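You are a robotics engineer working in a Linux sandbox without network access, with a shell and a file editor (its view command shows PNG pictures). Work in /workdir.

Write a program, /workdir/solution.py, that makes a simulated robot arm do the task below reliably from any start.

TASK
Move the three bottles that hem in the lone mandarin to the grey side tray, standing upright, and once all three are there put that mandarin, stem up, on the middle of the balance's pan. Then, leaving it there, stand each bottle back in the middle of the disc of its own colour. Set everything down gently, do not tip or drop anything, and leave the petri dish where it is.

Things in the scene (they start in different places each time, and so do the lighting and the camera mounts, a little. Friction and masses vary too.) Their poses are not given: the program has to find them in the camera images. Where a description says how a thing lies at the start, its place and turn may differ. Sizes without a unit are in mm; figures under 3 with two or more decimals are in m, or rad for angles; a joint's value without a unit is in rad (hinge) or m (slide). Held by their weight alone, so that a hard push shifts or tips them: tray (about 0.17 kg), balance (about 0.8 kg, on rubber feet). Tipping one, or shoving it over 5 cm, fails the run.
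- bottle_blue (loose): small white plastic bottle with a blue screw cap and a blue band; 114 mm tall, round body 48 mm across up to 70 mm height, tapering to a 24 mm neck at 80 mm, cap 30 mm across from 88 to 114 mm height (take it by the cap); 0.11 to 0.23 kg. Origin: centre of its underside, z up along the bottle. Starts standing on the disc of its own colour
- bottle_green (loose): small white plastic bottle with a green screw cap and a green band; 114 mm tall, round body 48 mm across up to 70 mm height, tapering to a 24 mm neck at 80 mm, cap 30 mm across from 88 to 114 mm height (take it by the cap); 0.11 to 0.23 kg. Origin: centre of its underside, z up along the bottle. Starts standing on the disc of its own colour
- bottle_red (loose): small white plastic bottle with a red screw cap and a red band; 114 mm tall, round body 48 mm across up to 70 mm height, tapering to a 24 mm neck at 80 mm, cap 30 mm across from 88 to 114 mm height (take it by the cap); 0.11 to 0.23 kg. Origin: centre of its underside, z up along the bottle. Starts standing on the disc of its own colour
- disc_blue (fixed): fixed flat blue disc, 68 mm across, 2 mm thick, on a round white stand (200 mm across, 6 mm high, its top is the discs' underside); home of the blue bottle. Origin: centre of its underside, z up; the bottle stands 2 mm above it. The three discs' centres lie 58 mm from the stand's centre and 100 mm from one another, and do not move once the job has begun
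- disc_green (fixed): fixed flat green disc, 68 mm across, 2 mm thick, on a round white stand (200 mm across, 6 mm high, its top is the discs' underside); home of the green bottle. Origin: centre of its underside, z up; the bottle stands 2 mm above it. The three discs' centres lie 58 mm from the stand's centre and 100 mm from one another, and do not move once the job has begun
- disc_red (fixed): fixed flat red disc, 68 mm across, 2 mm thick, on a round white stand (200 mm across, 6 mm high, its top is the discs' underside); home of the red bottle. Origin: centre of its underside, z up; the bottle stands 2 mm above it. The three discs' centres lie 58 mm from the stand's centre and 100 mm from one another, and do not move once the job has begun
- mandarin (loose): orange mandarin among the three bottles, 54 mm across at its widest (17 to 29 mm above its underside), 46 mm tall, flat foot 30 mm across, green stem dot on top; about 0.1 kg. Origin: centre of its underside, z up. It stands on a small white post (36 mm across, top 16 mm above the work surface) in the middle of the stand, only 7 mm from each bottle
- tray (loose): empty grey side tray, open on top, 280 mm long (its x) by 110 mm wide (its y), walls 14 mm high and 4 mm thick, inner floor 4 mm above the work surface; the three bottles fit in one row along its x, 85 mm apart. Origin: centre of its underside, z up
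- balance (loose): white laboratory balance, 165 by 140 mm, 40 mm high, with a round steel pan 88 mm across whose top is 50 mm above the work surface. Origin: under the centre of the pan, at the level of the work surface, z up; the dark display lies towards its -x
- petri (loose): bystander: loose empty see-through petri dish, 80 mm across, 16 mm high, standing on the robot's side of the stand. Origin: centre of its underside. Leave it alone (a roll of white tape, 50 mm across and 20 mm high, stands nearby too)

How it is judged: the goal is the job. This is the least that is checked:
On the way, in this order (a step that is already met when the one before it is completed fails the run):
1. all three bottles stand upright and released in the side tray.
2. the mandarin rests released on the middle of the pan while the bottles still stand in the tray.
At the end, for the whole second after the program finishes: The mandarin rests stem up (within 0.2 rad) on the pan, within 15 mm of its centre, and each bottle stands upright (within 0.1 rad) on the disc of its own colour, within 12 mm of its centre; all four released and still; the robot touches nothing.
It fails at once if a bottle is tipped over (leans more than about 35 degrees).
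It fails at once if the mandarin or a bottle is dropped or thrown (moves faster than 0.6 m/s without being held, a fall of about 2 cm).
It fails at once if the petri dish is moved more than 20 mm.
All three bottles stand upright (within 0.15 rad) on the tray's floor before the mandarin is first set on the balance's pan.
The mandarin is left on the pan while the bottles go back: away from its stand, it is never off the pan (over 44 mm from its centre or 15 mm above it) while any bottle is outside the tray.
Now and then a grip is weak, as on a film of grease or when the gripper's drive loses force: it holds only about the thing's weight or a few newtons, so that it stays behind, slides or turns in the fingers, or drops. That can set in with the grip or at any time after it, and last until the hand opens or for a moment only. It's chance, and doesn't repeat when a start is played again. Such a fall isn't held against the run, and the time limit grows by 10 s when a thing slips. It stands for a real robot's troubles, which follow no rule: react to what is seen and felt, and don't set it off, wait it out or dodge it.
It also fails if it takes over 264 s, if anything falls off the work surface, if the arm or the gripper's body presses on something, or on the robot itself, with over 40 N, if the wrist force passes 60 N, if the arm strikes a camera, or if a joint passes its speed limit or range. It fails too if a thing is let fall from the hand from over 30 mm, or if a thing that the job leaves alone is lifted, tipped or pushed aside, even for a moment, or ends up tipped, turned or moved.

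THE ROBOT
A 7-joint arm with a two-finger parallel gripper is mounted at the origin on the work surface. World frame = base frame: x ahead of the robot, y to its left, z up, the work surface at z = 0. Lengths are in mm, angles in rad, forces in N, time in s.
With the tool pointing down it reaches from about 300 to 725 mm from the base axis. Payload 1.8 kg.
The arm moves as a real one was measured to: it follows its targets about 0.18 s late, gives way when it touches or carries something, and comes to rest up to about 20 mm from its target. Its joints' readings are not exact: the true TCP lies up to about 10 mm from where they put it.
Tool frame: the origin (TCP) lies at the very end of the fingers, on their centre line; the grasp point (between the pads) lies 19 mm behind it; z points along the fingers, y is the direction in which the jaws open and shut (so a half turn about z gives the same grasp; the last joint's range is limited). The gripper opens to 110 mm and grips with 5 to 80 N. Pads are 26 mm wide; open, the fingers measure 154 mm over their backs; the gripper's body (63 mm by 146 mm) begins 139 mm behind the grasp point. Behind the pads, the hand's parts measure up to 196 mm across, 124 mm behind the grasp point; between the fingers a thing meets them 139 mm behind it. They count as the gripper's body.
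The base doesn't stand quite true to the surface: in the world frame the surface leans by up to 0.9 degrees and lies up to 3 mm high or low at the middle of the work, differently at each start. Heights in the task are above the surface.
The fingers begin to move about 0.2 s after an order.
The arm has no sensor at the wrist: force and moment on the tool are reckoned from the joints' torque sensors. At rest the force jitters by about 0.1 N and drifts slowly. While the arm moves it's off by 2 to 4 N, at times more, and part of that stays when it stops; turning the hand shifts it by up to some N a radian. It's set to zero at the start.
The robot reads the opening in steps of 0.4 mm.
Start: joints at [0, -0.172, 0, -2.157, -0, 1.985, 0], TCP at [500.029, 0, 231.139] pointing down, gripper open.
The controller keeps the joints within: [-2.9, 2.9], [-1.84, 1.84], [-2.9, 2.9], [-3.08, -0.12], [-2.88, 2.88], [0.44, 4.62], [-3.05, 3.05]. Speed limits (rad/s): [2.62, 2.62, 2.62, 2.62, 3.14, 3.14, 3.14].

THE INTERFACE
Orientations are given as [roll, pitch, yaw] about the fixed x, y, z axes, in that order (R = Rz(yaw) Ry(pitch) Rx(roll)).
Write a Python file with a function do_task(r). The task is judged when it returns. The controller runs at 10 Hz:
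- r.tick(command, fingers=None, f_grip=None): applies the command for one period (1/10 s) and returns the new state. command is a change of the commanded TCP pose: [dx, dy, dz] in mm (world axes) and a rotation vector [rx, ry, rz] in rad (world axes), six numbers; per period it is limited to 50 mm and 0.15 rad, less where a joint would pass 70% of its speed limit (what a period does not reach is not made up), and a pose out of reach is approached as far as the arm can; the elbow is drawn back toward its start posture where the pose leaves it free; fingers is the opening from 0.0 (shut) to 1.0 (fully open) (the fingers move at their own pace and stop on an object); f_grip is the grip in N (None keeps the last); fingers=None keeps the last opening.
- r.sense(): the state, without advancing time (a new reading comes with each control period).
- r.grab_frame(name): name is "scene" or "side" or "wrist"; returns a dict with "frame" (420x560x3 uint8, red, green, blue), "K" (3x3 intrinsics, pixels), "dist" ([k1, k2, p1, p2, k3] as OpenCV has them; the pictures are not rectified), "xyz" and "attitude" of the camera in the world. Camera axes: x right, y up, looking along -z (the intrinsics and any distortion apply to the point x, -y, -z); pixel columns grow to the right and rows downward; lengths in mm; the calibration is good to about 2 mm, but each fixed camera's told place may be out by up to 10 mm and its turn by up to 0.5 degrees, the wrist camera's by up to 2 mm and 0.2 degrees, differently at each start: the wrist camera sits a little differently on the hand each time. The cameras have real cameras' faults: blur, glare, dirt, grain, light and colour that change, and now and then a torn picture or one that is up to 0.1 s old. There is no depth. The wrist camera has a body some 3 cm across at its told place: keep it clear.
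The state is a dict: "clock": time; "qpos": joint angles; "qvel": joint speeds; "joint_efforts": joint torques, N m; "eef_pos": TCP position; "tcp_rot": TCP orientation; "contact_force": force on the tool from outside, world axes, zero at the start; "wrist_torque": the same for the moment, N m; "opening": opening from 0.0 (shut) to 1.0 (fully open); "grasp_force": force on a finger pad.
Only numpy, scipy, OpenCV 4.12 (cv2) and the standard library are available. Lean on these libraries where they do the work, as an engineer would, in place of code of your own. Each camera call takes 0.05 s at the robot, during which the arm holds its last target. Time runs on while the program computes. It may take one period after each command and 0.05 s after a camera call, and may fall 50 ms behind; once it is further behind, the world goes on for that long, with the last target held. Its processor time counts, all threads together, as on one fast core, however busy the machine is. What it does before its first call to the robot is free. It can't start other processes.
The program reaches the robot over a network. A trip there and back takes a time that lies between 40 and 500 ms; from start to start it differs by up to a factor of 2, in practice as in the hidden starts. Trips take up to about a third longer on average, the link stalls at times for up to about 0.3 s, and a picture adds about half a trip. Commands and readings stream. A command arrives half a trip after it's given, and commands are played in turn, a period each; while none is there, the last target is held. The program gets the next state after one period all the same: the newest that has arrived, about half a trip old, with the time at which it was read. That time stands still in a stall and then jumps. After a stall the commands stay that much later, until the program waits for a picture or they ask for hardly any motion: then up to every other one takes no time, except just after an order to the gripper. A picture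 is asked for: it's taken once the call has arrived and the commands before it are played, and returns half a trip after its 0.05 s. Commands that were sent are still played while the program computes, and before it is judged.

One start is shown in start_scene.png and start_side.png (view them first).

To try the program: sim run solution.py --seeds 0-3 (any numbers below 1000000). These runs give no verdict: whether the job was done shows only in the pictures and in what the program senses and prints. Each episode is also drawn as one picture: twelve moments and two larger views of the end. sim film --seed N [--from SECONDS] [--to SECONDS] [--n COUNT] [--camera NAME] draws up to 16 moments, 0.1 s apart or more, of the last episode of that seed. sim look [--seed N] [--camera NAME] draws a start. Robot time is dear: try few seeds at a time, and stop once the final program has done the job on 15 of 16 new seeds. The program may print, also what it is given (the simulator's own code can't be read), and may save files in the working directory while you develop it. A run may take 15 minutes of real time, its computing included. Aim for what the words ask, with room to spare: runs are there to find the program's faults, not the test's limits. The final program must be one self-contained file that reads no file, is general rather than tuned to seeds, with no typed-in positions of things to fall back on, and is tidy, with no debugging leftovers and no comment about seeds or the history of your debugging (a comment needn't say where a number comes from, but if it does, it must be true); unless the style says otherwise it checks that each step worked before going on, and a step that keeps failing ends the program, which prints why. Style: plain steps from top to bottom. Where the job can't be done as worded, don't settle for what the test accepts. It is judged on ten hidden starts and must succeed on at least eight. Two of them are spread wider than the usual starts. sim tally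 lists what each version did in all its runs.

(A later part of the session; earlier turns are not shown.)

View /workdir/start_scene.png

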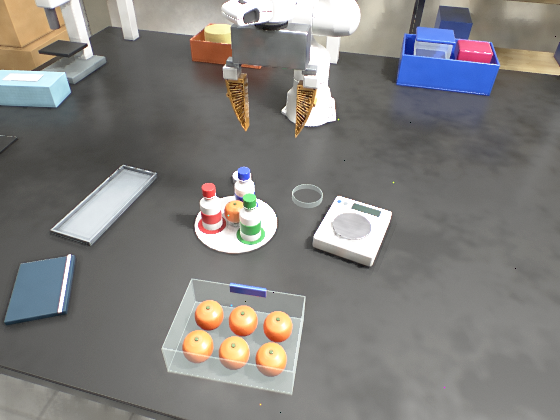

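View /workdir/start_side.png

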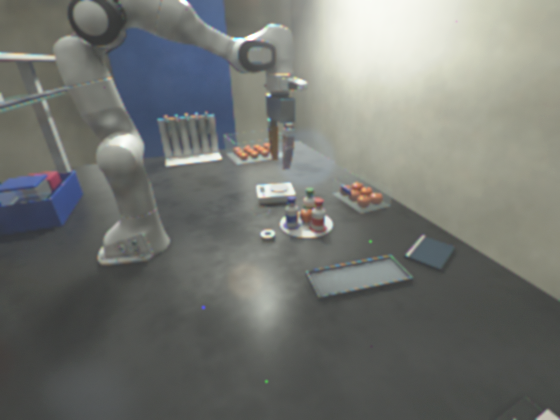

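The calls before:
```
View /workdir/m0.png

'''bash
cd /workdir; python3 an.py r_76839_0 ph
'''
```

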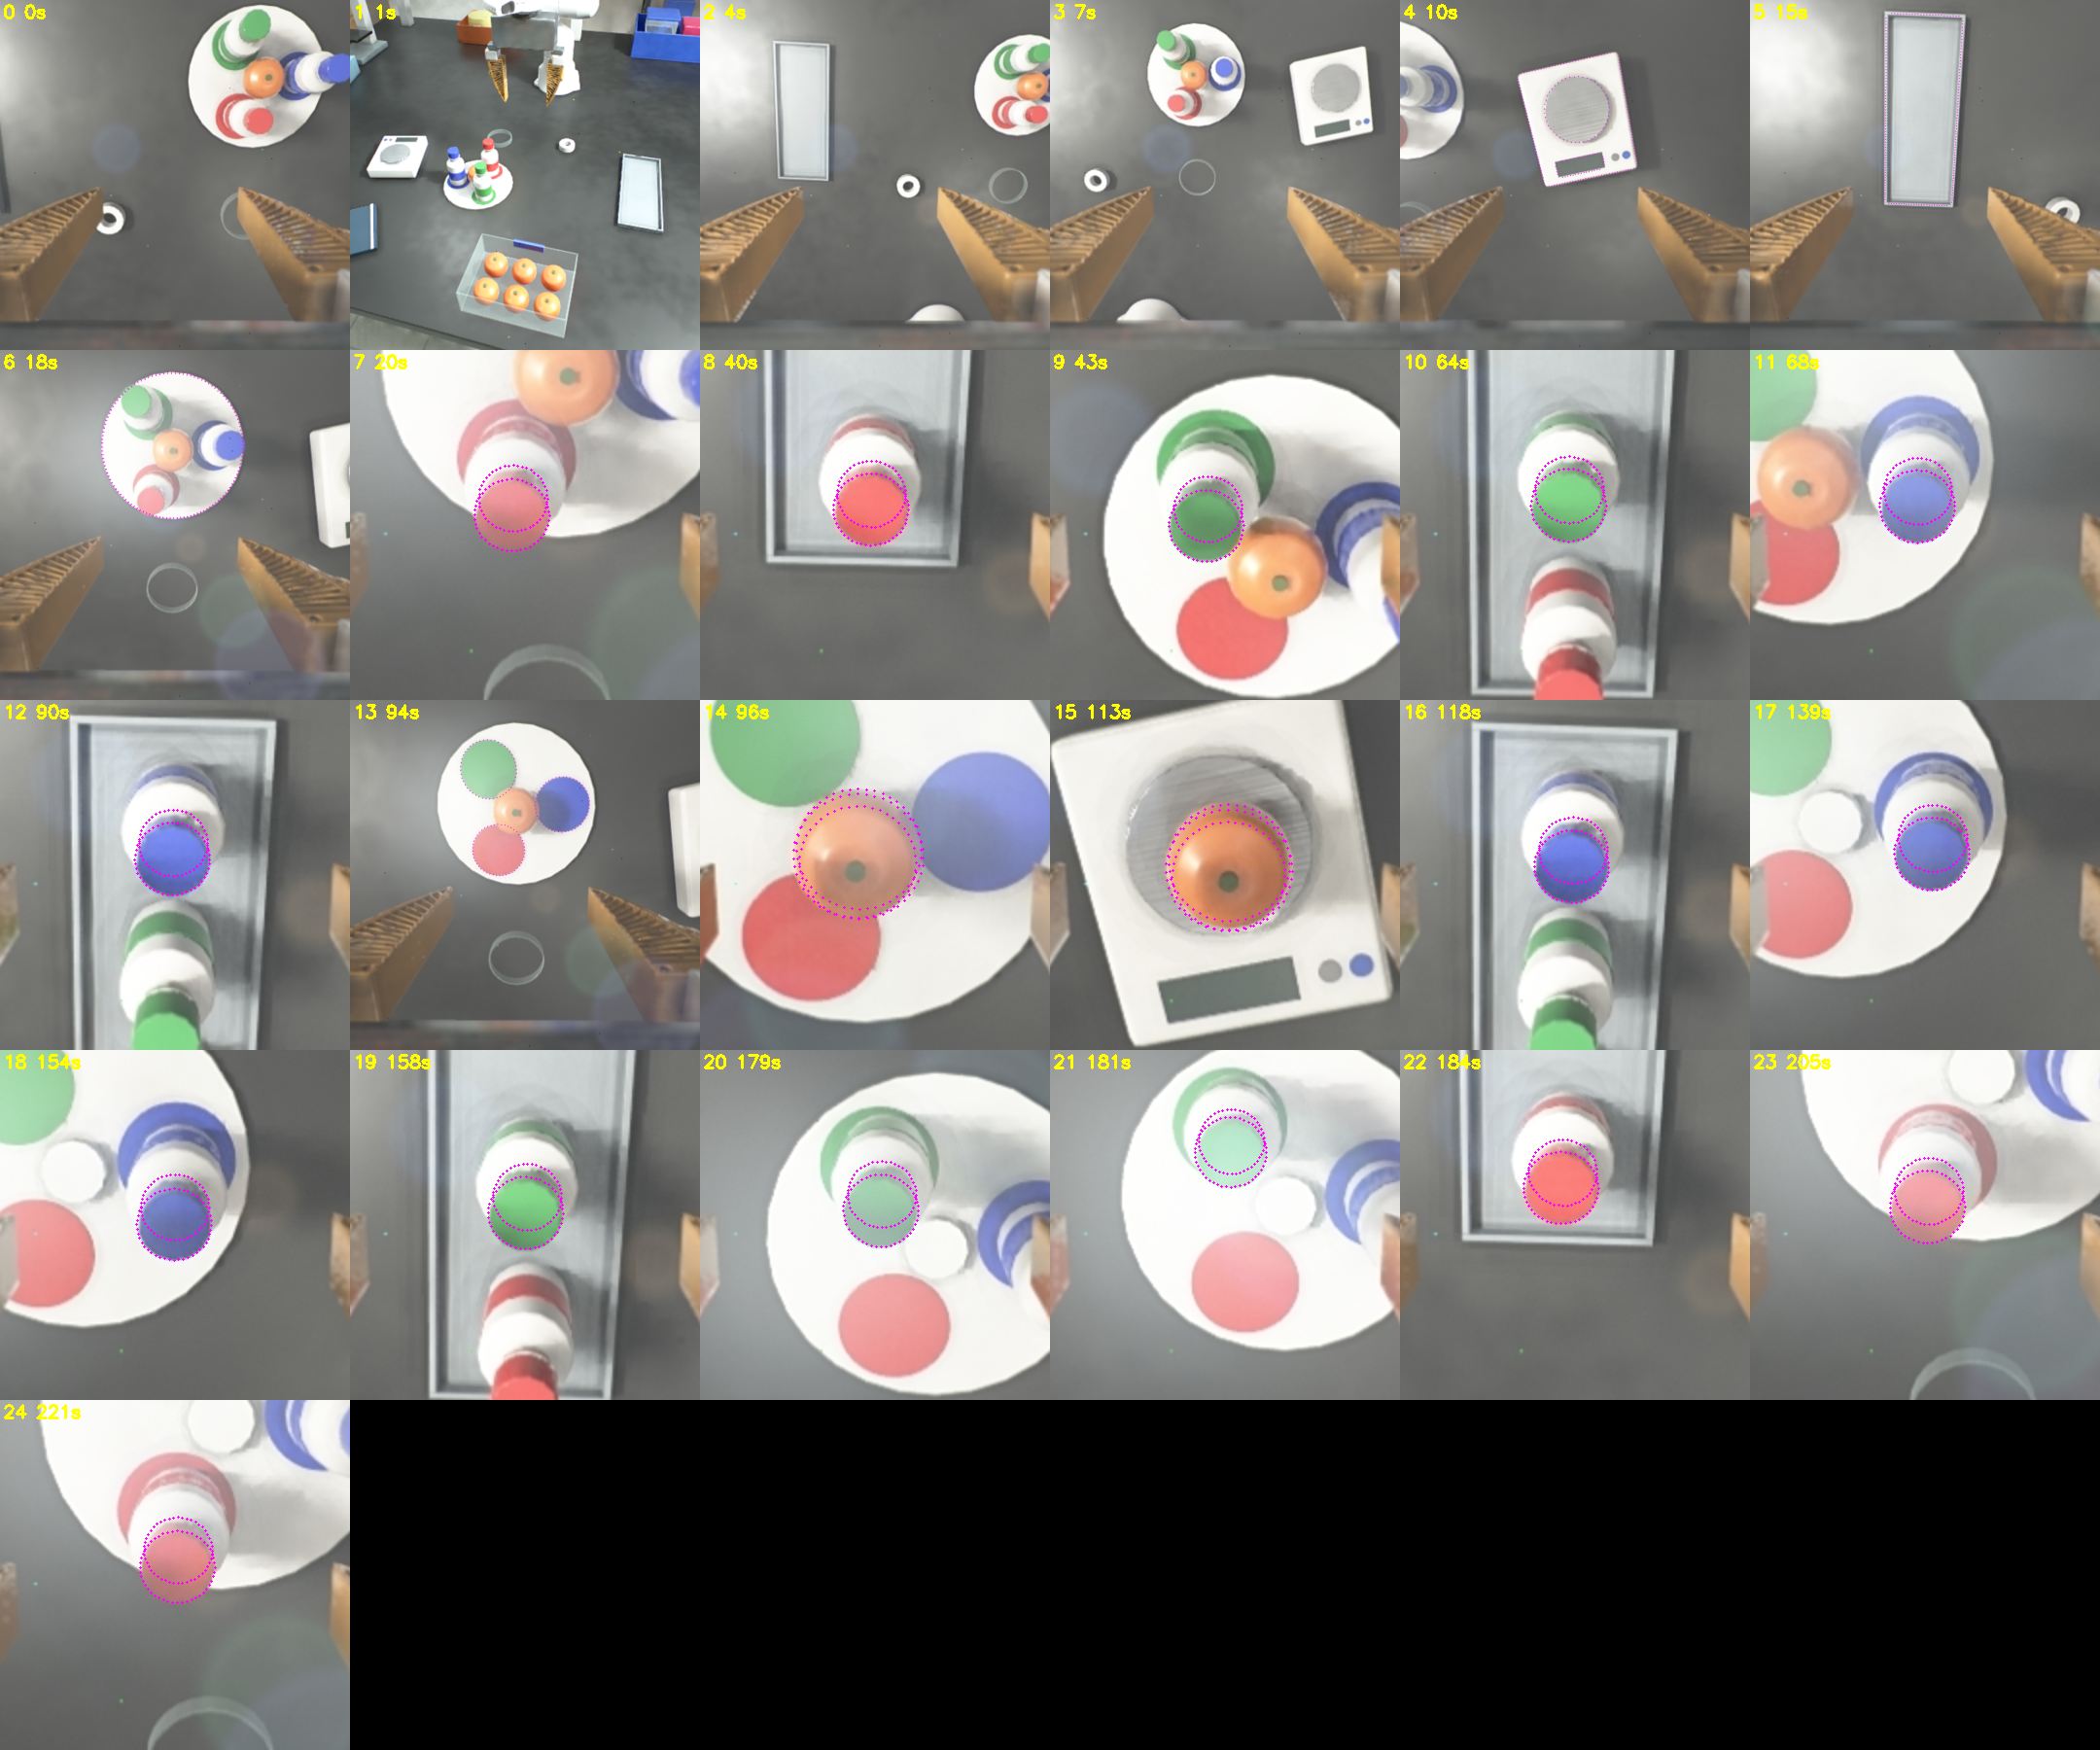

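```text
15 2.8 w/survey/travel/move [490. 190. 400.] e [ -1.4 -72.  -56. ] z 344.0 tilt [-12.7  -6.9] off [-4.7 -1.8  9.4] F [ 0.7  0.7 -0.2] 110.0 0.0
19 3.2 w/survey/look/wait [490. 190. 400.] e [ -6.6 -11.8   1. ] z 401.0 tilt [ -7.5 -13.6] off [-4.7 -1.8  9.4] F [ 0.5 -0.6  0.7] 110.0 0.0
39 5.9 w/survey/travel/move [ 490. -190.  400.] e [-3.6 90.   3.9] z 403.9 tilt [11.9  3.4] off [-1.9  0.7  5. ] F [-0.8  0.4  0.1] 110.0 0.0
43 6.3 w/survey/look/wait [ 490. -190.  400.] e [-11.   14.3   0.9] z 400.9 tilt [11.6  4.9] off [-1.9  0.7  5. ] F [ 1.  -2.6 -0.7] 110.0 0.0
59 9.0 measure/travel/move [ 525. -390.  230.] e [-17.4  77.6  65.5] z 295.5 tilt [-14.4  -1.3] off [ 3.2 -2.4 -0.4] F [-0.2 -1.8 -0.5] 110.0 0.0
63 9.5 measure/look/wait [ 525. -390.  230.] e [-11.6  10.8   1.5] z 231.5 tilt [-9.1  7.5] off [ 3.2 -2.4 -0.4] F [-0.  -1.2 -0.3] 110.0 0.0
95 13.4 measure/travel/move [480. 335. 230.] e [ -8.3 -99.7   5.2] z 235.2 tilt [-3.1  4. ] off [-1.6 -1.1  5. ] F [-1.  -0.6  0.1] 110.0 0.0
99 13.8 measure/look/wait [480. 335. 230.] e [ -9.5 -15.8   2.5] z 232.5 tilt [ 8.1 -2.7] off [-1.6 -1.1  5. ] F [ 0.9 -0.9 -0.2] 110.0 0.0
122 16.8 measure/travel/move [ 545. -120.  200.] e [-20.6 115.4  13. ] z 213.0 tilt [-6.9 18.8] off [-2.   0.4  5. ] F [ 0.4 -0.5 -0.7] 110.0 0.0
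126 17.3 measure/look/wait [ 545. -120.  200.] e [-16.6  10.    4. ] z 204.0 tilt [-7.1 15.5] off [-2.   0.4  5. ] F [ 0.2 -1.3 -0.3] 110.0 0.0
135 19.0 find/see/travel/move [561.  -99.3 160.4] e [-22.7 -20.9  40.4] z 200.8 tilt [-12.5   6.3] off [ 3.9 -0.7 -0.4] F [-0.8  0.5  0.4] 110.0 0.0
139 19.5 find/see/look/wait [561.  -99.3 160.4] e [-4.4 -6.5  7.4] z 167.8 tilt [-11.8   2.3] off [ 3.9 -0.7 -0.4] F [ 1.1  0.2 -0.8] 110.0 0.0
155 21.9 grasp/move [560.9 -97.7  96.4] e [ 0.4 -0.8 28.7] z 125.2 tilt [-2.2  0.2] off [ 4.1  2.9 -0.4] F [ 0.5 -1.7  0.3] 62.0 0.0
164 22.8 grasp/wait [560.9 -97.7  96.4] e [-0.  -0.  -0.6] z 95.8 tilt [0.  1.8] off [ 4.1  3.  -0.4] F [-0.3 -1.4  0.3] 62.0 0.0
165 22.9 grasp [560.9 -97.7  96.4] e [-0.   0.  -0.6] z 95.8 tilt [0.2 1.7] off [ 4.1  3.  -0.4] F [-0.4 -1.4  0.2] 62.0 0.0
176 24.0 grasp/wait [560.9 -97.7  96.4] e [ 0.4  0.3 -0.6] z 95.8 tilt [2.3 0.2] off [ 4.1  3.  -0.4] F [-0.8 -1.5  1.2] 27.0 30.0
188 25.2 carry/move [553.8 -94.1 135.8] e [  2.7  -0.1 -28.2] z 107.6 tilt [6.  6.3] off [-4.8  3.3  9.4] F [ 0.4 -0.4 -3.4] 27.0 30.0
192 25.6 carry/wait [553.8 -94.1 135.8] e [ -1.4   1.4 -11.3] z 124.4 tilt [7.2 5.5] off [-4.8  3.3  9.4] F [-0.3 -0.8 -1.9] 27.0 30.0
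231 29.5 carry/move [452.6 341.5 139.7] e [ -0.5 -69.2  -0.4] z 139.3 tilt [ 5.4 10.5] off [-1.6 -1.2  5. ] F [-0.1 -1.3 -2.1] 27.0 30.0
236 30.0 set_down/wait [452.6 341.5 139.7] e [ -8.3 -11.3   0.9] z 140.5 tilt [13.  -1.1] off [-1.6 -1.2  5. ] F [-0.7 -1.4 -1.7] 27.0 30.0
275 33.9 set_down/move [452.6 341.5  86.7] e [5.2 2.9 9.4] z 96.1 tilt [-2.8 -6.6] off [ 0.5 -1.5 -0.4] F [-2.3 -1.9  6.1] 27.0 30.0
290 35.4 set_down/wait [452.6 341.5  86.7] e [4.7 2.2 9.2] z 95.9 tilt [  0.1 -17.5] off [ 0.5 -1.5 -0.4] F [-1.5 -1.2  7.4] 27.0 30.0
294 35.8 set_down/move [452.6 341.5  94.9] e [4.7 2.2 1. ] z 95.9 tilt [ -0.4 -18. ] off [-6.  -6.3  8.8] F [-1.2 -1.   7.5] 27.0 30.0
296 36.0 set_down/wait [452.6 341.5  94.9] e [4.7 2.3 1. ] z 95.9 tilt [ -0.6 -18.2] off [-6.  -6.3  8.8] F [-1.  -0.9  7.5] 27.0 30.0
297 36.1 let_go [452.6 341.5  94.9] e [4.7 2.3 1. ] z 95.9 tilt [ -0.7 -18.3] off [-6.  -6.3  8.8] F [-1.3 -0.9  7.5] 27.0 30.0
306 37.0 let_go/wait [452.6 341.5  94.9] e [ 2.9 -1.8  1.3] z 96.2 tilt [ -8.3 -11.1] off [-6.  -6.3  8.8] F [ 0.4 -0.7  0.2] 55.7 0.0
316 38.0 let_go/move [452.6 341.5 158.9] e [ -0.2  -5.3 -48.1] z 110.7 tilt [-14.1  -7.3] off [-5.3 -4.9  9.4] F [ 0.2 -0.8 -0.9] 62.0 0.0
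321 38.5 find/see/travel/move [452.7 341.5 160.3] e [  0.3  -5.6 -15.3] z 145.1 tilt [-14.8  -9.2] off [-5.3 -4.9  9.4] F [-0.1 -0.1 -1.2] 62.0 0.0
325 38.9 find/see/look/wait [452.7 341.5 160.3] e [ 1.  -4.9  1.5] z 161.8 tilt [-12.4 -12.5] off [-5.3 -4.9  9.4] F [ 0.3  0.6 -0.5] 93.9 0.0
349 42.1 find/see/travel/move [664.5 -91.8 160.4] e [-48.5  79.3   4. ] z 164.4 tilt [-10.8 -20. ] off [-2.   0.3  5. ] F [-0.3 -0.5 -0.4] 110.0 0.0
353 42.4 find/see/look/wait [664.5 -91.8 160.4] e [-15.5   9.9   2.5] z 163.0 tilt [-14.8 -15.6] off [-2.   0.3  5. ] F [ 1.2 -1.4  0.5] 110.0 0.0
369 44.8 grasp/move [659.7 -84.7  96.4] e [ 2.4  2.  32.5] z 129.0 tilt [11.3  9.4] off [ 3.7 -2.4 -0.4] F [-0.7  0.2  0.9] 62.0 0.0
399 47.8 grasp/wait [659.7 -84.7  96.4] e [ 1.2 -0.2 -4.5] z 91.9 tilt [0.  0.5] off [-0.9 -1.3 -0.4] F [ 0.4 -1.2  0.1] 62.0 0.0
400 47.9 grasp [659.7 -84.7  96.4] e [ 1.2 -0.2 -4.6] z 91.8 tilt [0.  0.5] off [-0.9 -1.3 -0.4] F [ 0.8 -0.8  0.1] 62.0 0.0
411 49.0 grasp/wait [659.7 -84.7  96.4] e [ 1.  -0.2 -5.5] z 90.9 tilt [-0.4  0.2] off [-0.9 -1.3 -0.4] F [ 0.8 -0.7  0.4] 27.0 30.0
422 50.1 carry/move [665.6 -79.3 131.9] e [ -6.9  -2.3 -32.3] z 99.6 tilt [2.6 2.6] off [-8.3  0.   9.4] F [-0.2 -0.4 -2.9] 27.0 30.0
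426 50.5 carry/wait [665.6 -79.3 131.9] e [ -4.7   1.7 -15.6] z 116.4 tilt [5.3 3.9] off [-8.3  0.   9.4] F [ 0.2 -0.2 -2.5] 27.0 30.0
464 54.3 carry/move [538.9 339.6 135.9] e [ 12.  -66.2  -1. ] z 134.8 tilt [11.1  6.4] off [-1.7 -1.1  5. ] F [ 1.4 -1.5 -2.9] 27.0 30.0
469 54.9 set_down/wait [538.9 339.6 135.9] e [-4.1 -5.9 -2. ] z 133.8 tilt [16.6 -1.5] off [-1.7 -1.1  5. ] F [-0.1  0.  -2.1] 27.0 30.0
508 58.8 set_down/move [538.9 339.6  82.9] e [5.8 1.3 7.8] z 90.6 tilt [-7.  -7.8] off [ 0.3  1.  -0.4] F [-2.  -1.   6.2] 27.0 30.0
523 60.2 set_down/wait [538.9 339.6  82.9] e [5.3 0.9 7.6] z 90.5 tilt [ -1.9 -12.8] off [ 0.3  1.  -0.4] F [-1.2 -0.8  7.7] 27.0 30.0
527 60.6 set_down/move [538.9 339.6  89.5] e [5.3 0.9 1. ] z 90.5 tilt [ -1.9 -12.9] off [-6.7 -3.4  8.8] F [-1.1 -0.9  7.6] 27.0 30.0
529 60.8 set_down/wait [538.9 339.6  89.5] e [5.3 0.9 1. ] z 90.5 tilt [ -2.  -12.9] off [-6.7 -3.4  8.8] F [-1.1 -0.6  7.5] 27.0 30.0
530 60.9 let_go [538.9 339.6  89.5] e [5.4 0.9 1.1] z 90.6 tilt [ -1.9 -13.1] off [-6.7 -3.4  8.8] F [-0.9 -0.8  5. ] 27.0 30.0
537 61.6 let_go/wait [538.9 339.6  89.5] e [4.2 0.4 1.2] z 90.6 tilt [ -3.6 -10.1] off [-6.7 -3.4  8.8] F [ 0.7 -0.8  0.6] 53.3 0.0
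547 62.6 let_go/move [538.9 339.6 153.5] e [  0.3  -2.7 -49.7] z 103.8 tilt [-8.9 -4.3] off [-5.8 -3.2  9.4] F [-1.  -1.5 -0.6] 62.0 0.0
552 63.1 find/see/travel/move [537.6 339.6 160.3] e [  1.2  -3.4 -17.3] z 143.1 tilt [-9.  -6.3] off [-5.7 -3.2  9.4] F [-0.4  0.6  0.3] 62.0 0.0
556 63.5 find/see/look/wait [537.6 339.6 160.3] e [ 1.4 -3.1 -3.6] z 156.7 tilt [-8.8 -7.2] off [-5.7 -3.2  9.4] F [ 1.5 -1.3 -0.6] 106.2 0.0
581 66.8 find/see/travel/move [ 616.5 -181.8  160.4] e [-27.4  91.4   5.2] z 165.6 tilt [-10.3   7.9] off [-1.9  0.6  5. ] F [ 0.5  0.3 -0.6] 110.0 0.0
585 67.2 find/see/look/wait [ 616.5 -181.8  160.4] e [-9.8  8.6  2.5] z 162.9 tilt [-15.9 -11.5] off [-1.9  0.6  5. ] F [ 0.7 -0.5 -0.4] 110.0 0.0
601 69.6 grasp/move [ 619.3 -179.5   96.4] e [-0.3  0.8 26. ] z 122.5 tilt [6.7 8.5] off [ 8.6 -2.4 -0.4] F [-0.7 -0.5 -0.3] 62.0 0.0
631 72.5 grasp/wait [ 619.3 -179.5   96.4] e [ 0.4 -0.1 -6.4] z 90.0 tilt [1.1 0.2] off [-2.9 -0.6 -0.4] F [0.7 0.7 1.9] 62.0 0.0
632 72.6 grasp [ 619.3 -179.5   96.4] e [ 0.2 -0.  -6.4] z 90.0 tilt [1.  0.2] off [-2.9 -0.6 -0.4] F [0.9 0.8 1.8] 62.0 0.0
645 74.0 grasp/wait [ 619.3 -179.5   96.4] e [-0.2  0.1 -6.5] z 89.9 tilt [ 0.2 -0.1] off [-2.9 -0.6 -0.4] F [0.4 0.5 1.9] 26.3 27.2
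655 75.0 carry/move [ 620.  -187.4  129.9] e [ -3.4   7.1 -29. ] z 100.9 tilt [ 1.5 -0.7] off [-9.5  1.8  9.4] F [-0.3 -0.4 -1.5] 26.3 27.2
659 75.3 carry/wait [ 620.  -187.4  129.9] e [ -5.9   2.3 -12. ] z 117.9 tilt [2.8 1.5] off [-9.5  1.8  9.4] F [-0.6 -0.  -1.9] 26.3 27.2
709 80.3 carry/move [623.  337.6 133.9] e [  6.4 -72.6  -1.3] z 132.5 tilt [17.  -5.4] off [-1.8 -1.   5. ] F [ 2.1 -0.9 -1.8] 26.3 27.2
714 80.8 set_down/wait [623.  337.6 133.9] e [ -5.4 -12.2  -0.4] z 133.5 tilt [16.8 -3.1] off [-1.8 -1.   5. ] F [-0.3 -0.1 -1.4] 26.3 27.2
753 84.8 set_down/move [623.  337.6  80.9] e [6.9 0.3 8.4] z 89.3 tilt [-4.2 -8.9] off [-2.6  2.8 -0.4] F [-1.1 -1.1  4.6] 26.3 27.3
768 86.2 set_down/wait [623.  337.6  80.9] e [6.1 0.1 7.7] z 88.6 tilt [  1.2 -12.1] off [-2.6  2.8 -0.4] F [ 0.1 -1.3  6.2] 26.3 27.2
772 86.6 set_down/move [623.  337.6  87.6] e [6.  0.1 1. ] z 88.6 tilt [  1.2 -12.1] off [-9.6 -1.3  8.8] F [ 0.3 -1.3  6.1] 26.3 27.2
774 86.8 set_down/wait [623.  337.6  87.6] e [6.1 0.1 1.1] z 88.7 tilt [  1.2 -12.3] off [-9.6 -1.3  8.8] F [ 0.3 -1.2  4.7] 26.3 27.2
775 86.9 let_go [623.  337.6  87.6] e [6.1 0.1 1.1] z 88.8 tilt [  1.3 -12.3] off [-9.6 -1.3  8.8] F [ 0.5 -1.1  3.9] 26.3 27.2
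782 87.6 let_go/wait [623.  337.6  87.6] e [2.  1.8 1.6] z 89.2 tilt [ 1.5 -3.8] off [-9.6 -1.3  8.8] F [ 0.1 -0.9 -0.9] 55.4 0.0
792 88.7 let_go/move [623.  337.6 151.6] e [ -1.9  -0.4 -48.5] z 103.1 tilt [-2.2  2.5] off [-7.4 -1.9  9.4] F [ 0.7  0.3 -0.5] 62.0 0.0
797 89.1 find/see/travel/move [622.6 337.6 160.3] e [ -1.5  -1.5 -15.4] z 144.9 tilt [-3.  -0.1] off [-7.2 -2.   9.4] F [-0.1  0.1  0.5] 62.0 0.0
801 89.5 find/see/look/wait [622.6 337.6 160.3] e [-0.9 -1.3 -4.6] z 155.7 tilt [-3.2 -0.7] off [-7.2 -2.   9.4] F [-0.3 -0.4 -1.1] 107.6 0.0
824 92.6 measure_discs/travel/move [ 549.  -124.3  158.4] e [17.8 92.2  2.1] z 160.5 tilt [-20.1  25.1] off [-2.   0.4  5. ] F [ 0.9 -0.3  0.4] 110.0 0.0
828 93.0 measure_discs/look/wait [ 549.  -124.3  158.4] e [-0.9  3.2  2. ] z 160.4 tilt [-15.4  27. ] off [-2.   0.4  5. ] F [ 0.7 -0.9 -0.4] 110.0 0.0
839 94.9 find/see/travel/move [ 614.  -124.3  100.4] e [-43.7   1.1  60.8] z 161.2 tilt [-9.1  6.5] off [ 3.7 -0.7 -0.2] F [-1.4 -0.9  1.3] 110.0 0.0
843 95.2 find/see/look/wait [ 614.  -124.3  100.4] e [-5.7 -1.2  6.1] z 106.5 tilt [-15.5   2.8] off [ 3.7 -0.7 -0.2] F [-1.1 -0.3 -1.6] 110.0 0.0
861 97.8 grasp/move [ 612.5 -120.2   28.4] e [ 1. -1. 26.] z 54.4 tilt [-2.2  0.3] off [ 3.9  2.5 -0.4] F [-0.2 -0.7  0.3] 84.1 0.0
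870 98.7 grasp/wait [ 612.5 -120.2   28.4] e [ 0.2  0.5 -1.4] z 27.0 tilt [2.  0.8] off [ 3.7  2.3 -0.4] F [-0.5 -0.7  0.5] 84.1 0.0
871 98.8 grasp [ 612.5 -120.2   28.4] e [ 0.3  0.6 -1.4] z 27.0 tilt [2.6 0.5] off [ 3.7  2.3 -0.4] F [-0.2 -0.8  0.5] 84.1 0.0
882 99.8 grasp/wait [ 612.5 -120.2   28.4] e [ 0.7  1.2 -1.4] z 27.0 tilt [ 6.7 -1.1] off [ 3.7  2.3 -0.4] F [-0.8 -1.   0.9] 49.8 20.0
889 100.6 carry/move [ 612.5 -120.2   50.4] e [  0.8   1.2 -23.4] z 27.1 tilt [ 8.6 -1.7] off [-5.   3.4  9.3] F [-0.8 -1.3  0.3] 49.8 20.0
893 101.0 carry/wait [ 612.5 -120.2   50.4] e [ -0.3   2.7 -13.3] z 37.1 tilt [10.5 -0.4] off [-5.   3.4  9.3] F [ 0.4 -0.3 -2.2] 49.8 20.0
919 103.6 carry/move [ 590.4 -397.    79.1] e [ 2.9 69.1  0.2] z 79.3 tilt [-9.  -8.5] off [-1.7  1.3  5. ] F [ 0.6 -0.6 -1.6] 49.8 19.9
924 104.1 set_down/wait [ 590.4 -397.    79.1] e [-7.3  8.1  1.1] z 80.1 tilt [-12.3  -4.6] off [-1.7  1.3  5. ] F [ 0.9 -0.7 -0.5] 49.8 19.9
954 107.1 set_down/move [ 590.4 -397.    48.1] e [0.8 1.5 7.1] z 55.2 tilt [ 8.7 -0.1] off [ 7.7 -5.2 -0.4] F [-0.7  0.6  3. ] 49.8 19.9
969 108.6 set_down/wait [ 590.4 -397.    48.1] e [2.8 0.7 3.1] z 51.2 tilt [ 6.1 -4.1] off [ 7.7 -5.2 -0.4] F [-0.5  1.3  2.4] 49.8 19.9
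971 108.7 set_down/move [ 590.4 -397.    50.2] e [2.8 0.7 1. ] z 51.2 tilt [ 6.1 -4.2] off [ 2.  -1.4  7. ] F [-0.6  1.4  2.4] 49.8 19.9
973 109.0 set_down/wait [ 590.4 -397.    50.2] e [2.8 0.6 1. ] z 51.2 tilt [ 6.1 -4.2] off [ 2.  -1.4  7. ] F [-0.6  1.4  2.6] 49.8 19.9
974 109.1 let_go [ 590.4 -397.    50.2] e [2.8 0.6 1. ] z 51.2 tilt [ 6.1 -4.2] off [ 2.  -1.4  7. ] F [-0.4  1.4  2.4] 49.8 19.9
981 109.8 let_go/wait [ 590.4 -397.    50.2] e [3.2 0.8 1.2] z 51.4 tilt [ 6.  -4.6] off [ 2.  -1.4  7. ] F [-0.2  1.7  0.4] 73.9 0.4
992 110.9 let_go/move [ 590.4 -397.   122.2] e [  4.9  -0.9 -51.1] z 71.1 tilt [ 6.4 -3.1] off [-2.1  1.4  9.4] F [ 0.2  0.1 -0.7] 84.1 0.0
997 111.4 find/see/travel/move [ 590.1 -397.   130.5] e [  4.1   0.1 -15.2] z 115.3 tilt [ 7.  -3.9] off [-2.2  1.5  9.4] F [-0.2 -0.8 -0.6] 84.1 0.0
1001 111.8 find/see/look/wait [ 590.1 -397.   130.5] e [ 3.8  0.2 -4.9] z 125.5 tilt [ 6.9 -4.2] off [-2.2  1.5  9.4] F [ 0.4  0.  -1.2] 109.3 0.0
1039 116.4 find/see/travel/move [625.8 337.8 160.3] e [ -12.8 -110.1    2.5] z 162.8 tilt [ 14.9 -11.1] off [-1.8 -1.   5. ] F [ 0.1 -1.7 -0.2] 110.0 0.0
1043 116.8 find/see/look/wait [625.8 337.8 160.3] e [-11.5 -12.8   2.4] z 162.7 tilt [18.8 -6.8] off [-1.8 -1.   5. ] F [-0.  -0.4 -0. ] 110.0 0.0
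1059 119.2 grasp/move [626.  337.6  96.3] e [ 0.5 -0.1 25.9] z 122.2 tilt [-6.1  6.4] off [ 4.9  5.9 -0.4] F [ 0.3 -0.6  0.5] 62.0 0.0
1089 122.2 grasp/wait [626.  337.6  96.3] e [ 0.6  0.3 -6.6] z 89.7 tilt [-0.4  0.1] off [-3.9 -0.2 -0.4] F [ 0.4  0.7 -0.2] 62.0 0.0
1090 122.3 grasp [626.  337.6  96.3] e [ 0.4  0.2 -6.6] z 89.7 tilt [-0.4  0.1] off [-3.9 -0.2 -0.4] F [ 0.6  0.8 -0.1] 62.0 0.0
1101 123.4 grasp/wait [626.  337.6  96.3] e [-0.3 -0.1 -6.8] z 89.6 tilt [-0.4  0. ] off [-3.9 -0.2 -0.4] F [0.8 0.7 0.7] 26.3 29.5
1112 124.5 carry/move [626.  337.6 133.6] e [ -3.   -2.5 -27.9] z 105.7 tilt [-3.   0.6] off [-9.5 -3.8  9.4] F [ 1.3 -0.9 -2.1] 26.3 29.4
1116 124.9 carry/wait [626.  337.6 133.6] e [ -4.6  -3.7 -11.8] z 121.8 tilt [-5.2  1.8] off [-9.5 -3.8  9.4] F [-1.  -1.7 -2.3] 26.3 29.4
1159 129.2 carry/move [ 619.1 -180.9  129.7] e [-8.9 76.4 -2.2] z 127.5 tilt [-12.2  25.7] off [-1.9  0.6  5. ] F [ 0.3 -1.  -1.3] 26.3 29.4
1164 129.7 set_down/wait [ 619.1 -180.9  129.7] e [-12.2  14.6   1.3] z 131.0 tilt [-10.3  13.2] off [-1.9  0.6  5. ] F [ 1.  -0.9 -0.9] 26.3 29.4
1201 133.4 set_down/move [ 619.1 -180.9   80.8] e [6.1 0.4 7.3] z 88.1 tilt [ 8.9 -6.5] off [ 2.5 -0.4 -0.4] F [-1.1 -0.1  3.8] 26.3 29.7
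1216 134.9 set_down/wait [ 619.1 -180.9   80.8] e [6.2 0.7 7.1] z 87.8 tilt [ 7.6 -8.8] off [ 2.5 -0.4 -0.4] F [-1.3  0.1  7.3] 26.3 29.8
1220 135.3 set_down/move [ 619.1 -180.9   86.8] e [6.2 0.7 1. ] z 87.8 tilt [ 7.7 -8.9] off [-5.5  1.9  8.8] F [-1.1 -0.1  7.5] 26.3 29.8
1222 135.5 set_down/wait [ 619.1 -180.9   86.8] e [6.3 0.7 1.1] z 87.9 tilt [ 7.7 -9. ] off [-5.5  1.9  8.8] F [-1.2 -0.1  5.6] 26.3 29.7
1223 135.6 let_go [ 619.1 -180.9   86.8] e [6.3 0.7 1.2] z 88.1 tilt [ 7.6 -9.2] off [-5.5  1.9  8.8] F [-0.9 -0.5  3.8] 26.3 29.7
1230 136.2 let_go/wait [ 619.1 -180.9   86.8] e [5.2 0.6 1.4] z 88.2 tilt [ 7.9 -6.4] off [-5.5  1.9  8.8] F [-0.6 -0.3  0. ] 54.0 0.0
1240 137.2 let_go/move [ 619.1 -180.9  150.8] e [  1.2   2.2 -50.6] z 100.2 tilt [10.4 -0.9] off [-5.4  1.8  9.4] F [-0.7 -0.2 -1.2] 62.0 0.0
1245 137.8 find/see/travel/move [ 618.5 -180.9  160.4] e [  0.6   2.9 -14.2] z 146.2 tilt [10.8 -3.1] off [-5.4  1.7  9.4] F [ 0.8  0.1 -0.4] 62.0 0.0
1249 138.2 find/see/look/wait [ 618.5 -180.9  160.4] e [ 0.6  2.8 -5.1] z 155.3 tilt [10.9 -2.7] off [-5.4  1.7  9.4] F [-0.3  0.5 -1.3] 108.3 0.0
1265 140.5 grasp/move [ 625.  -180.6   96.4] e [ 0.3 -1.1 27.1] z 123.5 tilt [ 1.  -2.4] off [ 2.7 -2.5 -0.4] F [ 0.  -0.6  0.5] 62.0 0.0
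1274 141.4 grasp/wait [ 625.  -180.6   96.4] e [-0.1 -0.6 -0.9] z 95.5 tilt [0.5 0.9] off [ 2.6 -1.8 -0.4] F [ 1.2 -0.4 -0.7] 62.0 0.0
1275 141.5 grasp [ 625.  -180.6   96.4] e [-0.1 -0.5 -0.9] z 95.5 tilt [0.6 0.9] off [ 2.6 -1.8 -0.4] F [ 1.3 -0.5 -0.6] 62.0 0.0
1286 142.6 grasp/wait [ 625.  -180.6   96.4] e [ 0.2 -0.4 -1. ] z 95.4 tilt [-0.1  0.3] off [ 2.6 -1.8 -0.4] F [ 0.8 -1.5 -0.1] 25.9 30.0
1297 143.7 carry/move [ 625.  -180.6  135.4] e [ -1.1   0.3 -30.9] z 104.5 tilt [1.3 3.9] off [-5.6  0.9  9.4] F [-0.4 -0.8 -2.9] 25.9 30.0
1301 144.1 carry/wait [ 625.  -180.6  135.4] e [ -1.4   0.5 -12. ] z 123.4 tilt [1.8 4. ] off [-5.6  0.9  9.4] F [ 0.3  0.3 -3. ] 25.9 30.0
1305 144.5 carry/move [ 618.4 -180.9  135.4] e [ 5.6  0.8 -2.2] z 133.2 tilt [1.7 2.9] off [-2.9  0.2  5.3] F [-0.1 -0.5 -2.8] 25.9 30.0
1310 145.0 set_down/wait [ 618.4 -180.9  135.4] e [ 5.4  0.8 -2.3] z 133.1 tilt [1.8 3.5] off [-2.9  0.2  5.3] F [ 0.  -0.5 -2.6] 25.9 30.0
1347 148.7 set_down/move [ 618.4 -180.9   86.5] e [-1.8  0.5  8.7] z 95.2 tilt [-0.7 -3.2] off [ 5.7 -4.2 -0.4] F [-1.4  0.6  2.9] 25.9 30.0
1362 150.2 set_down/wait [ 618.4 -180.9   86.5] e [-1.6  0.5  8.6] z 95.1 tilt [-0.8 -3.6] off [ 5.7 -4.2 -0.4] F [-1.9  0.9  5.2] 25.9 30.0
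1366 150.6 set_down/move [ 618.4 -180.9   94.1] e [-1.6  0.5  1. ] z 95.1 tilt [-0.8 -3.6] off [-2.6 -1.6  8.8] F [-2.   0.7  5.2] 25.9 30.0
1368 150.8 set_down/wait [ 618.4 -180.9   94.1] e [-1.6  0.5  1. ] z 95.1 tilt [-0.8 -3.6] off [-2.6 -1.6  8.8] F [-1.8  0.9  5.2] 25.9 30.0
1369 150.9 let_go [ 618.4 -180.9   94.1] e [-1.5  0.5  1.1] z 95.2 tilt [-0.9 -3.8] off [-2.6 -1.6  8.8] F [-1.6  0.1  3.2] 25.9 30.0
1377 151.7 let_go/wait [ 618.4 -180.9   94.1] e [-0.8  0.3  2.7] z 96.8 tilt [-1.  -4.1] off [-2.6 -1.6  8.8] F [-0.1 -0.5 -1. ] 61.0 0.0
1387 152.7 let_go/move [ 618.4 -180.9  158.1] e [  1.3  -0.2 -47. ] z 111.1 tilt [1.  1.8] off [-3.9 -0.1  9.4] F [ 0.1 -0.9 -0.8] 62.0 0.0
1392 153.2 find/see/travel/move [ 618.5 -180.9  160.4] e [ 1.4  0.1 -8.4] z 152.1 tilt [1.5 0.3] off [-3.9 -0.1  9.4] F [ 0.9 -1.6 -0.3] 62.0 0.0
1396 153.6 find/see/look/wait [ 618.5 -180.9  160.4] e [1.3 0.1 0.3] z 160.7 tilt [ 1.2 -1.1] off [-3.9 -0.1  9.4] F [ 0.4 -1.3 -0.1] 107.6 0.0
1421 156.8 find/see/travel/move [543.9 339.1 160.3] e [   3.3 -111.     4.1] z 164.4 tilt [ 6.3 16.6] off [-1.7 -1.1  5. ] F [ 0.1 -0.4 -0.7] 110.0 0.0
1425 157.3 find/see/look/wait [543.9 339.1 160.3] e [ -7.5 -10.    2.7] z 163.0 tilt [15.8 -4.4] off [-1.7 -1.1  5. ] F [0.2 1.6 1.1] 110.0 0.0
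1441 159.6 grasp/move [544.1 339.2  96.3] e [ 0.1 -1.6 27.2] z 123.5 tilt [-8.9  7.4] off [ 6.5  4.8 -0.4] F [-0.7 -1.3  0.5] 62.0 0.0
1471 162.6 grasp/wait [544.1 339.2  96.3] e [ 0.5  0.3 -6.3] z 90.0 tilt [-1.4 -0.3] off [-3.5  0.4 -0.4] F [-0.2 -0.2 -0.7] 62.0 0.0
1472 162.7 grasp [544.1 339.2  96.3] e [ 0.3  0.2 -6.3] z 90.0 tilt [-1.4 -0.3] off [-3.5  0.4 -0.4] F [-0.6 -0.6 -0.8] 62.0 0.0
1483 163.8 grasp/wait [544.1 339.2  96.3] e [-0.1 -0.1 -6.3] z 90.0 tilt [-1.  -0.7] off [-3.5  0.4 -0.4] F [-0.  -0.4 -0.7] 25.9 29.9
1494 164.9 carry/move [544.1 339.2 134. ] e [ -2.8  -2.5 -30.7] z 103.3 tilt [-4.1  0.1] off [-9.  -3.8  9.4] F [-0.4 -0.9 -2.8] 25.9 29.8
1498 165.3 carry/wait [544.1 339.2 134. ] e [ -4.9  -4.3 -13.9] z 120.1 tilt [-6.5  0.4] off [-9.  -3.8  9.4] F [ 0.7 -0.4 -2.2] 25.9 29.8
1537 169.2 carry/move [661.5 -89.9 130.1] e [-8.1 67.9 -1.6] z 128.5 tilt [-16.   -9.3] off [-2.   0.3  5. ] F [ 0.5  0.3 -3.3] 25.9 29.8
1542 169.7 set_down/wait [661.5 -89.9 130.1] e [-2.5 10.2 -3. ] z 127.1 tilt [-16.1  -8.5] off [-2.   0.3  5. ] F [ 1.1 -1.4 -2.7] 25.9 29.8
1579 173.4 set_down/move [661.5 -89.9  81.1] e [4.8 1.  9.2] z 90.3 tilt [ 8.8 -4.8] off [ 4.7  0.2 -0.4] F [-1.6 -0.3  2.6] 25.9 29.9
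1594 174.9 set_down/wait [661.5 -89.9  81.1] e [5.1 1.2 8.9] z 90.1 tilt [ 7.7 -5.8] off [ 4.7  0.2 -0.4] F [-2.3 -0.   7.3] 25.9 30.0
1598 175.3 set_down/move [661.5 -89.9  89.1] e [5.1 1.2 1. ] z 90.1 tilt [ 7.7 -5.8] off [-3.7  1.3  8.8] F [-2.3 -0.1  7.6] 25.9 30.0
1600 175.5 set_down/wait [661.5 -89.9  89.1] e [5.1 1.2 1. ] z 90.1 tilt [ 7.8 -5.8] off [-3.7  1.3  8.8] F [-2.4  0.1  7.6] 25.9 30.0
1601 175.6 let_go [661.5 -89.9  89.1] e [5.1 1.2 1.1] z 90.2 tilt [ 7.7 -6. ] off [-3.7  1.3  8.8] F [-2.1 -0.2  5.2] 25.9 30.0
1608 176.3 let_go/wait [661.5 -89.9  89.1] e [4.8 1.3 1.3] z 90.4 tilt [ 7.7 -5. ] off [-3.7  1.3  8.8] F [-0.6 -0.5 -0.6] 45.9 0.0
1618 177.3 let_go/move [661.5 -89.9 153.1] e [  2.1   2.5 -53.5] z 99.6 tilt [ 9.7 -0.5] off [-4.6  1.   9.4] F [-0.3 -0.9 -1.6] 62.0 0.0
1623 177.8 find/see/travel/move [661.1 -89.9 160.4] e [  1.3   2.9 -16. ] z 144.5 tilt [10.2 -1.9] off [-4.6  1.   9.4] F [ 1.   0.2 -0.5] 62.0 0.0
1627 178.2 find/see/look/wait [661.1 -89.9 160.4] e [ 1.4  2.8 -4. ] z 156.4 tilt [10.  -2.5] off [-4.6  1.   9.4] F [ 0.3 -0.6 -1.5] 106.2 0.0
1635 179.8 find/see/travel/move [636.1 -89.9 175.4] e [ 26.4   2.6 -14.5] z 160.9 tilt [10.1 -1.9] off [-4.7  1.   9.4] F [ 0.2  0.1 -0.8] 110.0 0.0
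1639 180.2 find/see/look/wait [636.1 -89.9 175.4] e [16.7  1.2 -0.5] z 174.9 tilt [10.  -2.2] off [-4.7  1.   9.4] F [ 0.8 -0.7 -0.2] 110.0 0.0
1662 183.2 find/see/travel/move [456.8 337.6 160.3] e [ 35.1 -86.1   5.7] z 166.0 tilt [ 8.  28.5] off [-1.6 -1.2  5. ] F [-0.  -0.6 -0. ] 110.0 0.0
1666 183.6 find/see/look/wait [456.8 337.6 160.3] e [ -6.5 -13.3   5.9] z 166.2 tilt [ 1.  19.3] off [-1.6 -1.2  5. ] F [ 0.4  0.4 -0.1] 110.0 0.0
1682 186.0 grasp/move [456.9 337.2  96.3] e [ 6.3  5.4 27.3] z 123.6 tilt [ 8.7 -2.6] off [ 5.8  1.8 -0.4] F [ 0.9 -0.6  0.5] 62.0 0.0
1712 189.0 grasp/wait [456.9 337.2  96.3] e [ 2.1 -1.3 -2.8] z 93.5 tilt [-8.4 -5.2] off [ 0.   1.2 -0.4] F [1.1 0.1 0.2] 62.0 0.0
1713 189.1 grasp [456.9 337.2  96.3] e [ 2.1 -1.3 -2.9] z 93.4 tilt [-8.6 -5.3] off [ 0.   1.2 -0.4] F [1.2 0.1 0.2] 62.0 0.0
1724 190.2 grasp/wait [456.9 337.2  96.3] e [ 1.8 -1.2 -3.6] z 92.7 tilt [-8.2 -5.8] off [ 0.   1.2 -0.4] F [1.7 0.  0.2] 25.9 30.0
1736 191.4 carry/move [456.9 337.2 137.5] e [ -1.6  -4.5 -27.6] z 109.9 tilt [-11.4  -3.6] off [-6.1 -3.8  9.4] F [-0.7 -0.6 -2. ] 25.9 30.0
1740 191.8 carry/wait [456.9 337.2 137.5] e [ -1.6  -4.7 -11.9] z 125.6 tilt [-12.2  -3.8] off [-6.1 -3.8  9.4] F [-0.2 -0.2 -2.8] 25.9 30.0
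1779 195.7 carry/move [563.4 -98.9 133.6] e [-13.8  61.9  -2. ] z 131.6 tilt [-15.9  17.9] off [-2.   0.3  5. ] F [ 0.4  0.4 -2.4] 25.9 30.0
1784 196.2 set_down/wait [563.4 -98.9 133.6] e [-9.7  8.   0.4] z 134.0 tilt [-12.5   9.1] off [-2.   0.3  5. ] F [ 0.3 -0.1 -0.2] 25.9 30.0
1821 199.9 set_down/move [563.4 -98.9  84.6] e [ 5.8 -0.2  8.3] z 92.9 tilt [ 4.8 -4.9] off [ 2.8  1.7 -0.4] F [-1.4 -0.3  5. ] 25.9 30.0
1836 201.4 set_down/wait [563.4 -98.9  84.6] e [5.9 0.3 8.1] z 92.7 tilt [ 8.  -8.4] off [ 2.8  1.7 -0.4] F [-1.2 -0.4  7.9] 25.9 30.0
1840 201.8 set_down/move [563.4 -98.9  91.7] e [5.9 0.3 1. ] z 92.7 tilt [ 8.8 -8.6] off [-5.5  3.   8.8] F [-1.2 -0.6  7.9] 25.9 30.0
1842 202.0 set_down/wait [563.4 -98.9  91.7] e [5.9 0.3 1.1] z 92.7 tilt [ 9.1 -8.7] off [-5.5  3.   8.8] F [-1.3 -0.7  7.1] 25.9 30.0
1843 202.1 let_go [563.4 -98.9  91.7] e [6.  0.2 1.2] z 92.9 tilt [ 9.2 -9. ] off [-5.5  3.   8.8] F [-1.1 -0.9  4.9] 25.9 30.0
1850 202.8 let_go/wait [563.4 -98.9  91.7] e [4.5 1.8 1.4] z 93.1 tilt [11.1 -4.6] off [-5.5  3.   8.8] F [ 0.5 -0.   0.3] 48.4 0.0
1860 203.8 let_go/move [563.4 -98.9 155.7] e [ -0.1   3.8 -49.6] z 106.1 tilt [14.4  1.7] off [-5.5  2.   9.4] F [ 0.3 -0.8 -0.7] 62.0 0.0
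1865 204.3 find/see/travel/move [561.3 -98.9 160.4] e [  1.6   4.5 -10.4] z 150.1 tilt [15.9 -1.8] off [-5.5  2.   9.4] F [ 0.4 -0.1 -0.9] 62.0 0.0
1869 204.7 find/see/look/wait [561.3 -98.9 160.4] e [ 1.5  4.3 -1.8] z 158.6 tilt [15.5 -3.3] off [-5.5  2.   9.4] F [-1.4  0.3 -0.5] 102.0 0.0
1885 207.1 grasp/move [565.9 -95.   96.4] e [ 0.5 -0.9 26.2] z 122.6 tilt [ 2.4 -2.9] off [ 3.1 -2.7 -0.4] F [ 1.4 -0.5  0.4] 62.0 0.0
1894 208.0 grasp/wait [565.9 -95.   96.4] e [-0.1 -0.8 -0.7] z 95.7 tilt [0.4 1.4] off [ 3.2 -1.9 -0.4] F [-0.2 -0.6  0.9] 62.0 0.0
1895 208.1 grasp [565.9 -95.   96.4] e [-0.1 -0.7 -0.7] z 95.7 tilt [0.4 1.3] off [ 3.2 -1.9 -0.4] F [-0.4 -0.6  0.5] 62.0 0.0
1906 209.2 grasp/wait [565.9 -95.   96.4] e [ 0.2 -0.5 -0.8] z 95.7 tilt [-0.2  0.6] off [ 3.2 -1.9 -0.4] F [-0.5 -0.4  0.3] 25.9 30.0
1917 210.3 carry/move [565.9 -95.  135.7] e [ -1.8   0.  -29.4] z 106.2 tilt [1.  6.1] off [-5.4 -0.   9.4] F [-1.3 -0.3 -1.9] 25.9 30.0
1921 210.7 carry/wait [565.9 -95.  135.7] e [ -2.    0.2 -13.9] z 121.7 tilt [1.2 5.2] off [-5.4 -0.   9.4] F [ 0.3 -0.5 -2.2] 25.9 30.0
1925 211.1 carry/move [561.1 -98.9 135.7] e [ 3.1  4.1 -2.4] z 133.3 tilt [1.3 4.4] off [-2.7 -0.4  5.4] F [ 1.1 -0.1 -2.9] 25.9 30.0
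1930 211.6 set_down/wait [561.1 -98.9 135.7] e [ 2.9  3.7 -2.3] z 133.4 tilt [1.4 4.8] off [-2.7 -0.4  5.4] F [ 0.7  0.2 -2.7] 25.9 30.0
1967 215.3 set_down/move [561.1 -98.9  86.7] e [ 0.7 -0.2  8.8] z 95.5 tilt [-0.8 -3.5] off [ 4.5 -3.6 -0.4] F [-1.6 -0.4  3.1] 25.9 30.0
1982 216.8 set_down/wait [561.1 -98.9  86.7] e [ 1.  -0.3  8.7] z 95.4 tilt [-0.9 -4.3] off [ 4.5 -3.6 -0.4] F [-1.9 -0.2  5.5] 25.9 30.0
1986 217.2 set_down/move [561.1 -98.9  94.4] e [ 1.  -0.3  1. ] z 95.4 tilt [-0.9 -4.3] off [-3.8 -1.9  8.8] F [-2.  -0.1  5.4] 25.9 30.0
1988 217.4 set_down/wait [561.1 -98.9  94.4] e [ 1.  -0.3  1. ] z 95.4 tilt [-0.9 -4.3] off [-3.8 -1.9  8.8] F [-1.7 -0.1  5.4] 25.9 30.0
1989 217.5 let_go [561.1 -98.9  94.4] e [ 1.  -0.3  1. ] z 95.4 tilt [-0.9 -4.3] off [-3.8 -1.9  8.8] F [-1.9 -0.1  5.4] 25.9 30.0
1997 218.3 let_go/wait [561.1 -98.9  94.4] e [ 0.5 -0.3  1.1] z 95.5 tilt [-0.7 -3. ] off [-3.8 -1.9  8.8] F [-0.5 -1.   0.6] 59.9 0.0
2007 219.3 let_go/move [561.1 -98.9 158.4] e [  0.1  -0.2 -51.7] z 106.7 tilt [0.7 3.6] off [-4.6 -0.6  9.4] F [ 0.8 -0.4 -1.3] 62.0 0.0
2012 219.8 find/see/travel/move [561.3 -98.9 160.4] e [  0.    0.1 -10.1] z 150.3 tilt [1.1 1.1] off [-4.6 -0.5  9.4] F [-0.1 -0.1 -0.1] 62.0 0.0
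2016 220.2 find/see/look/wait [561.3 -98.9 160.4] e [0.1 0.1 0.7] z 161.1 tilt [ 0.9 -1.1] off [-4.6 -0.5  9.4] F [-0.1 -0.2 -1.1] 106.2 0.0
```

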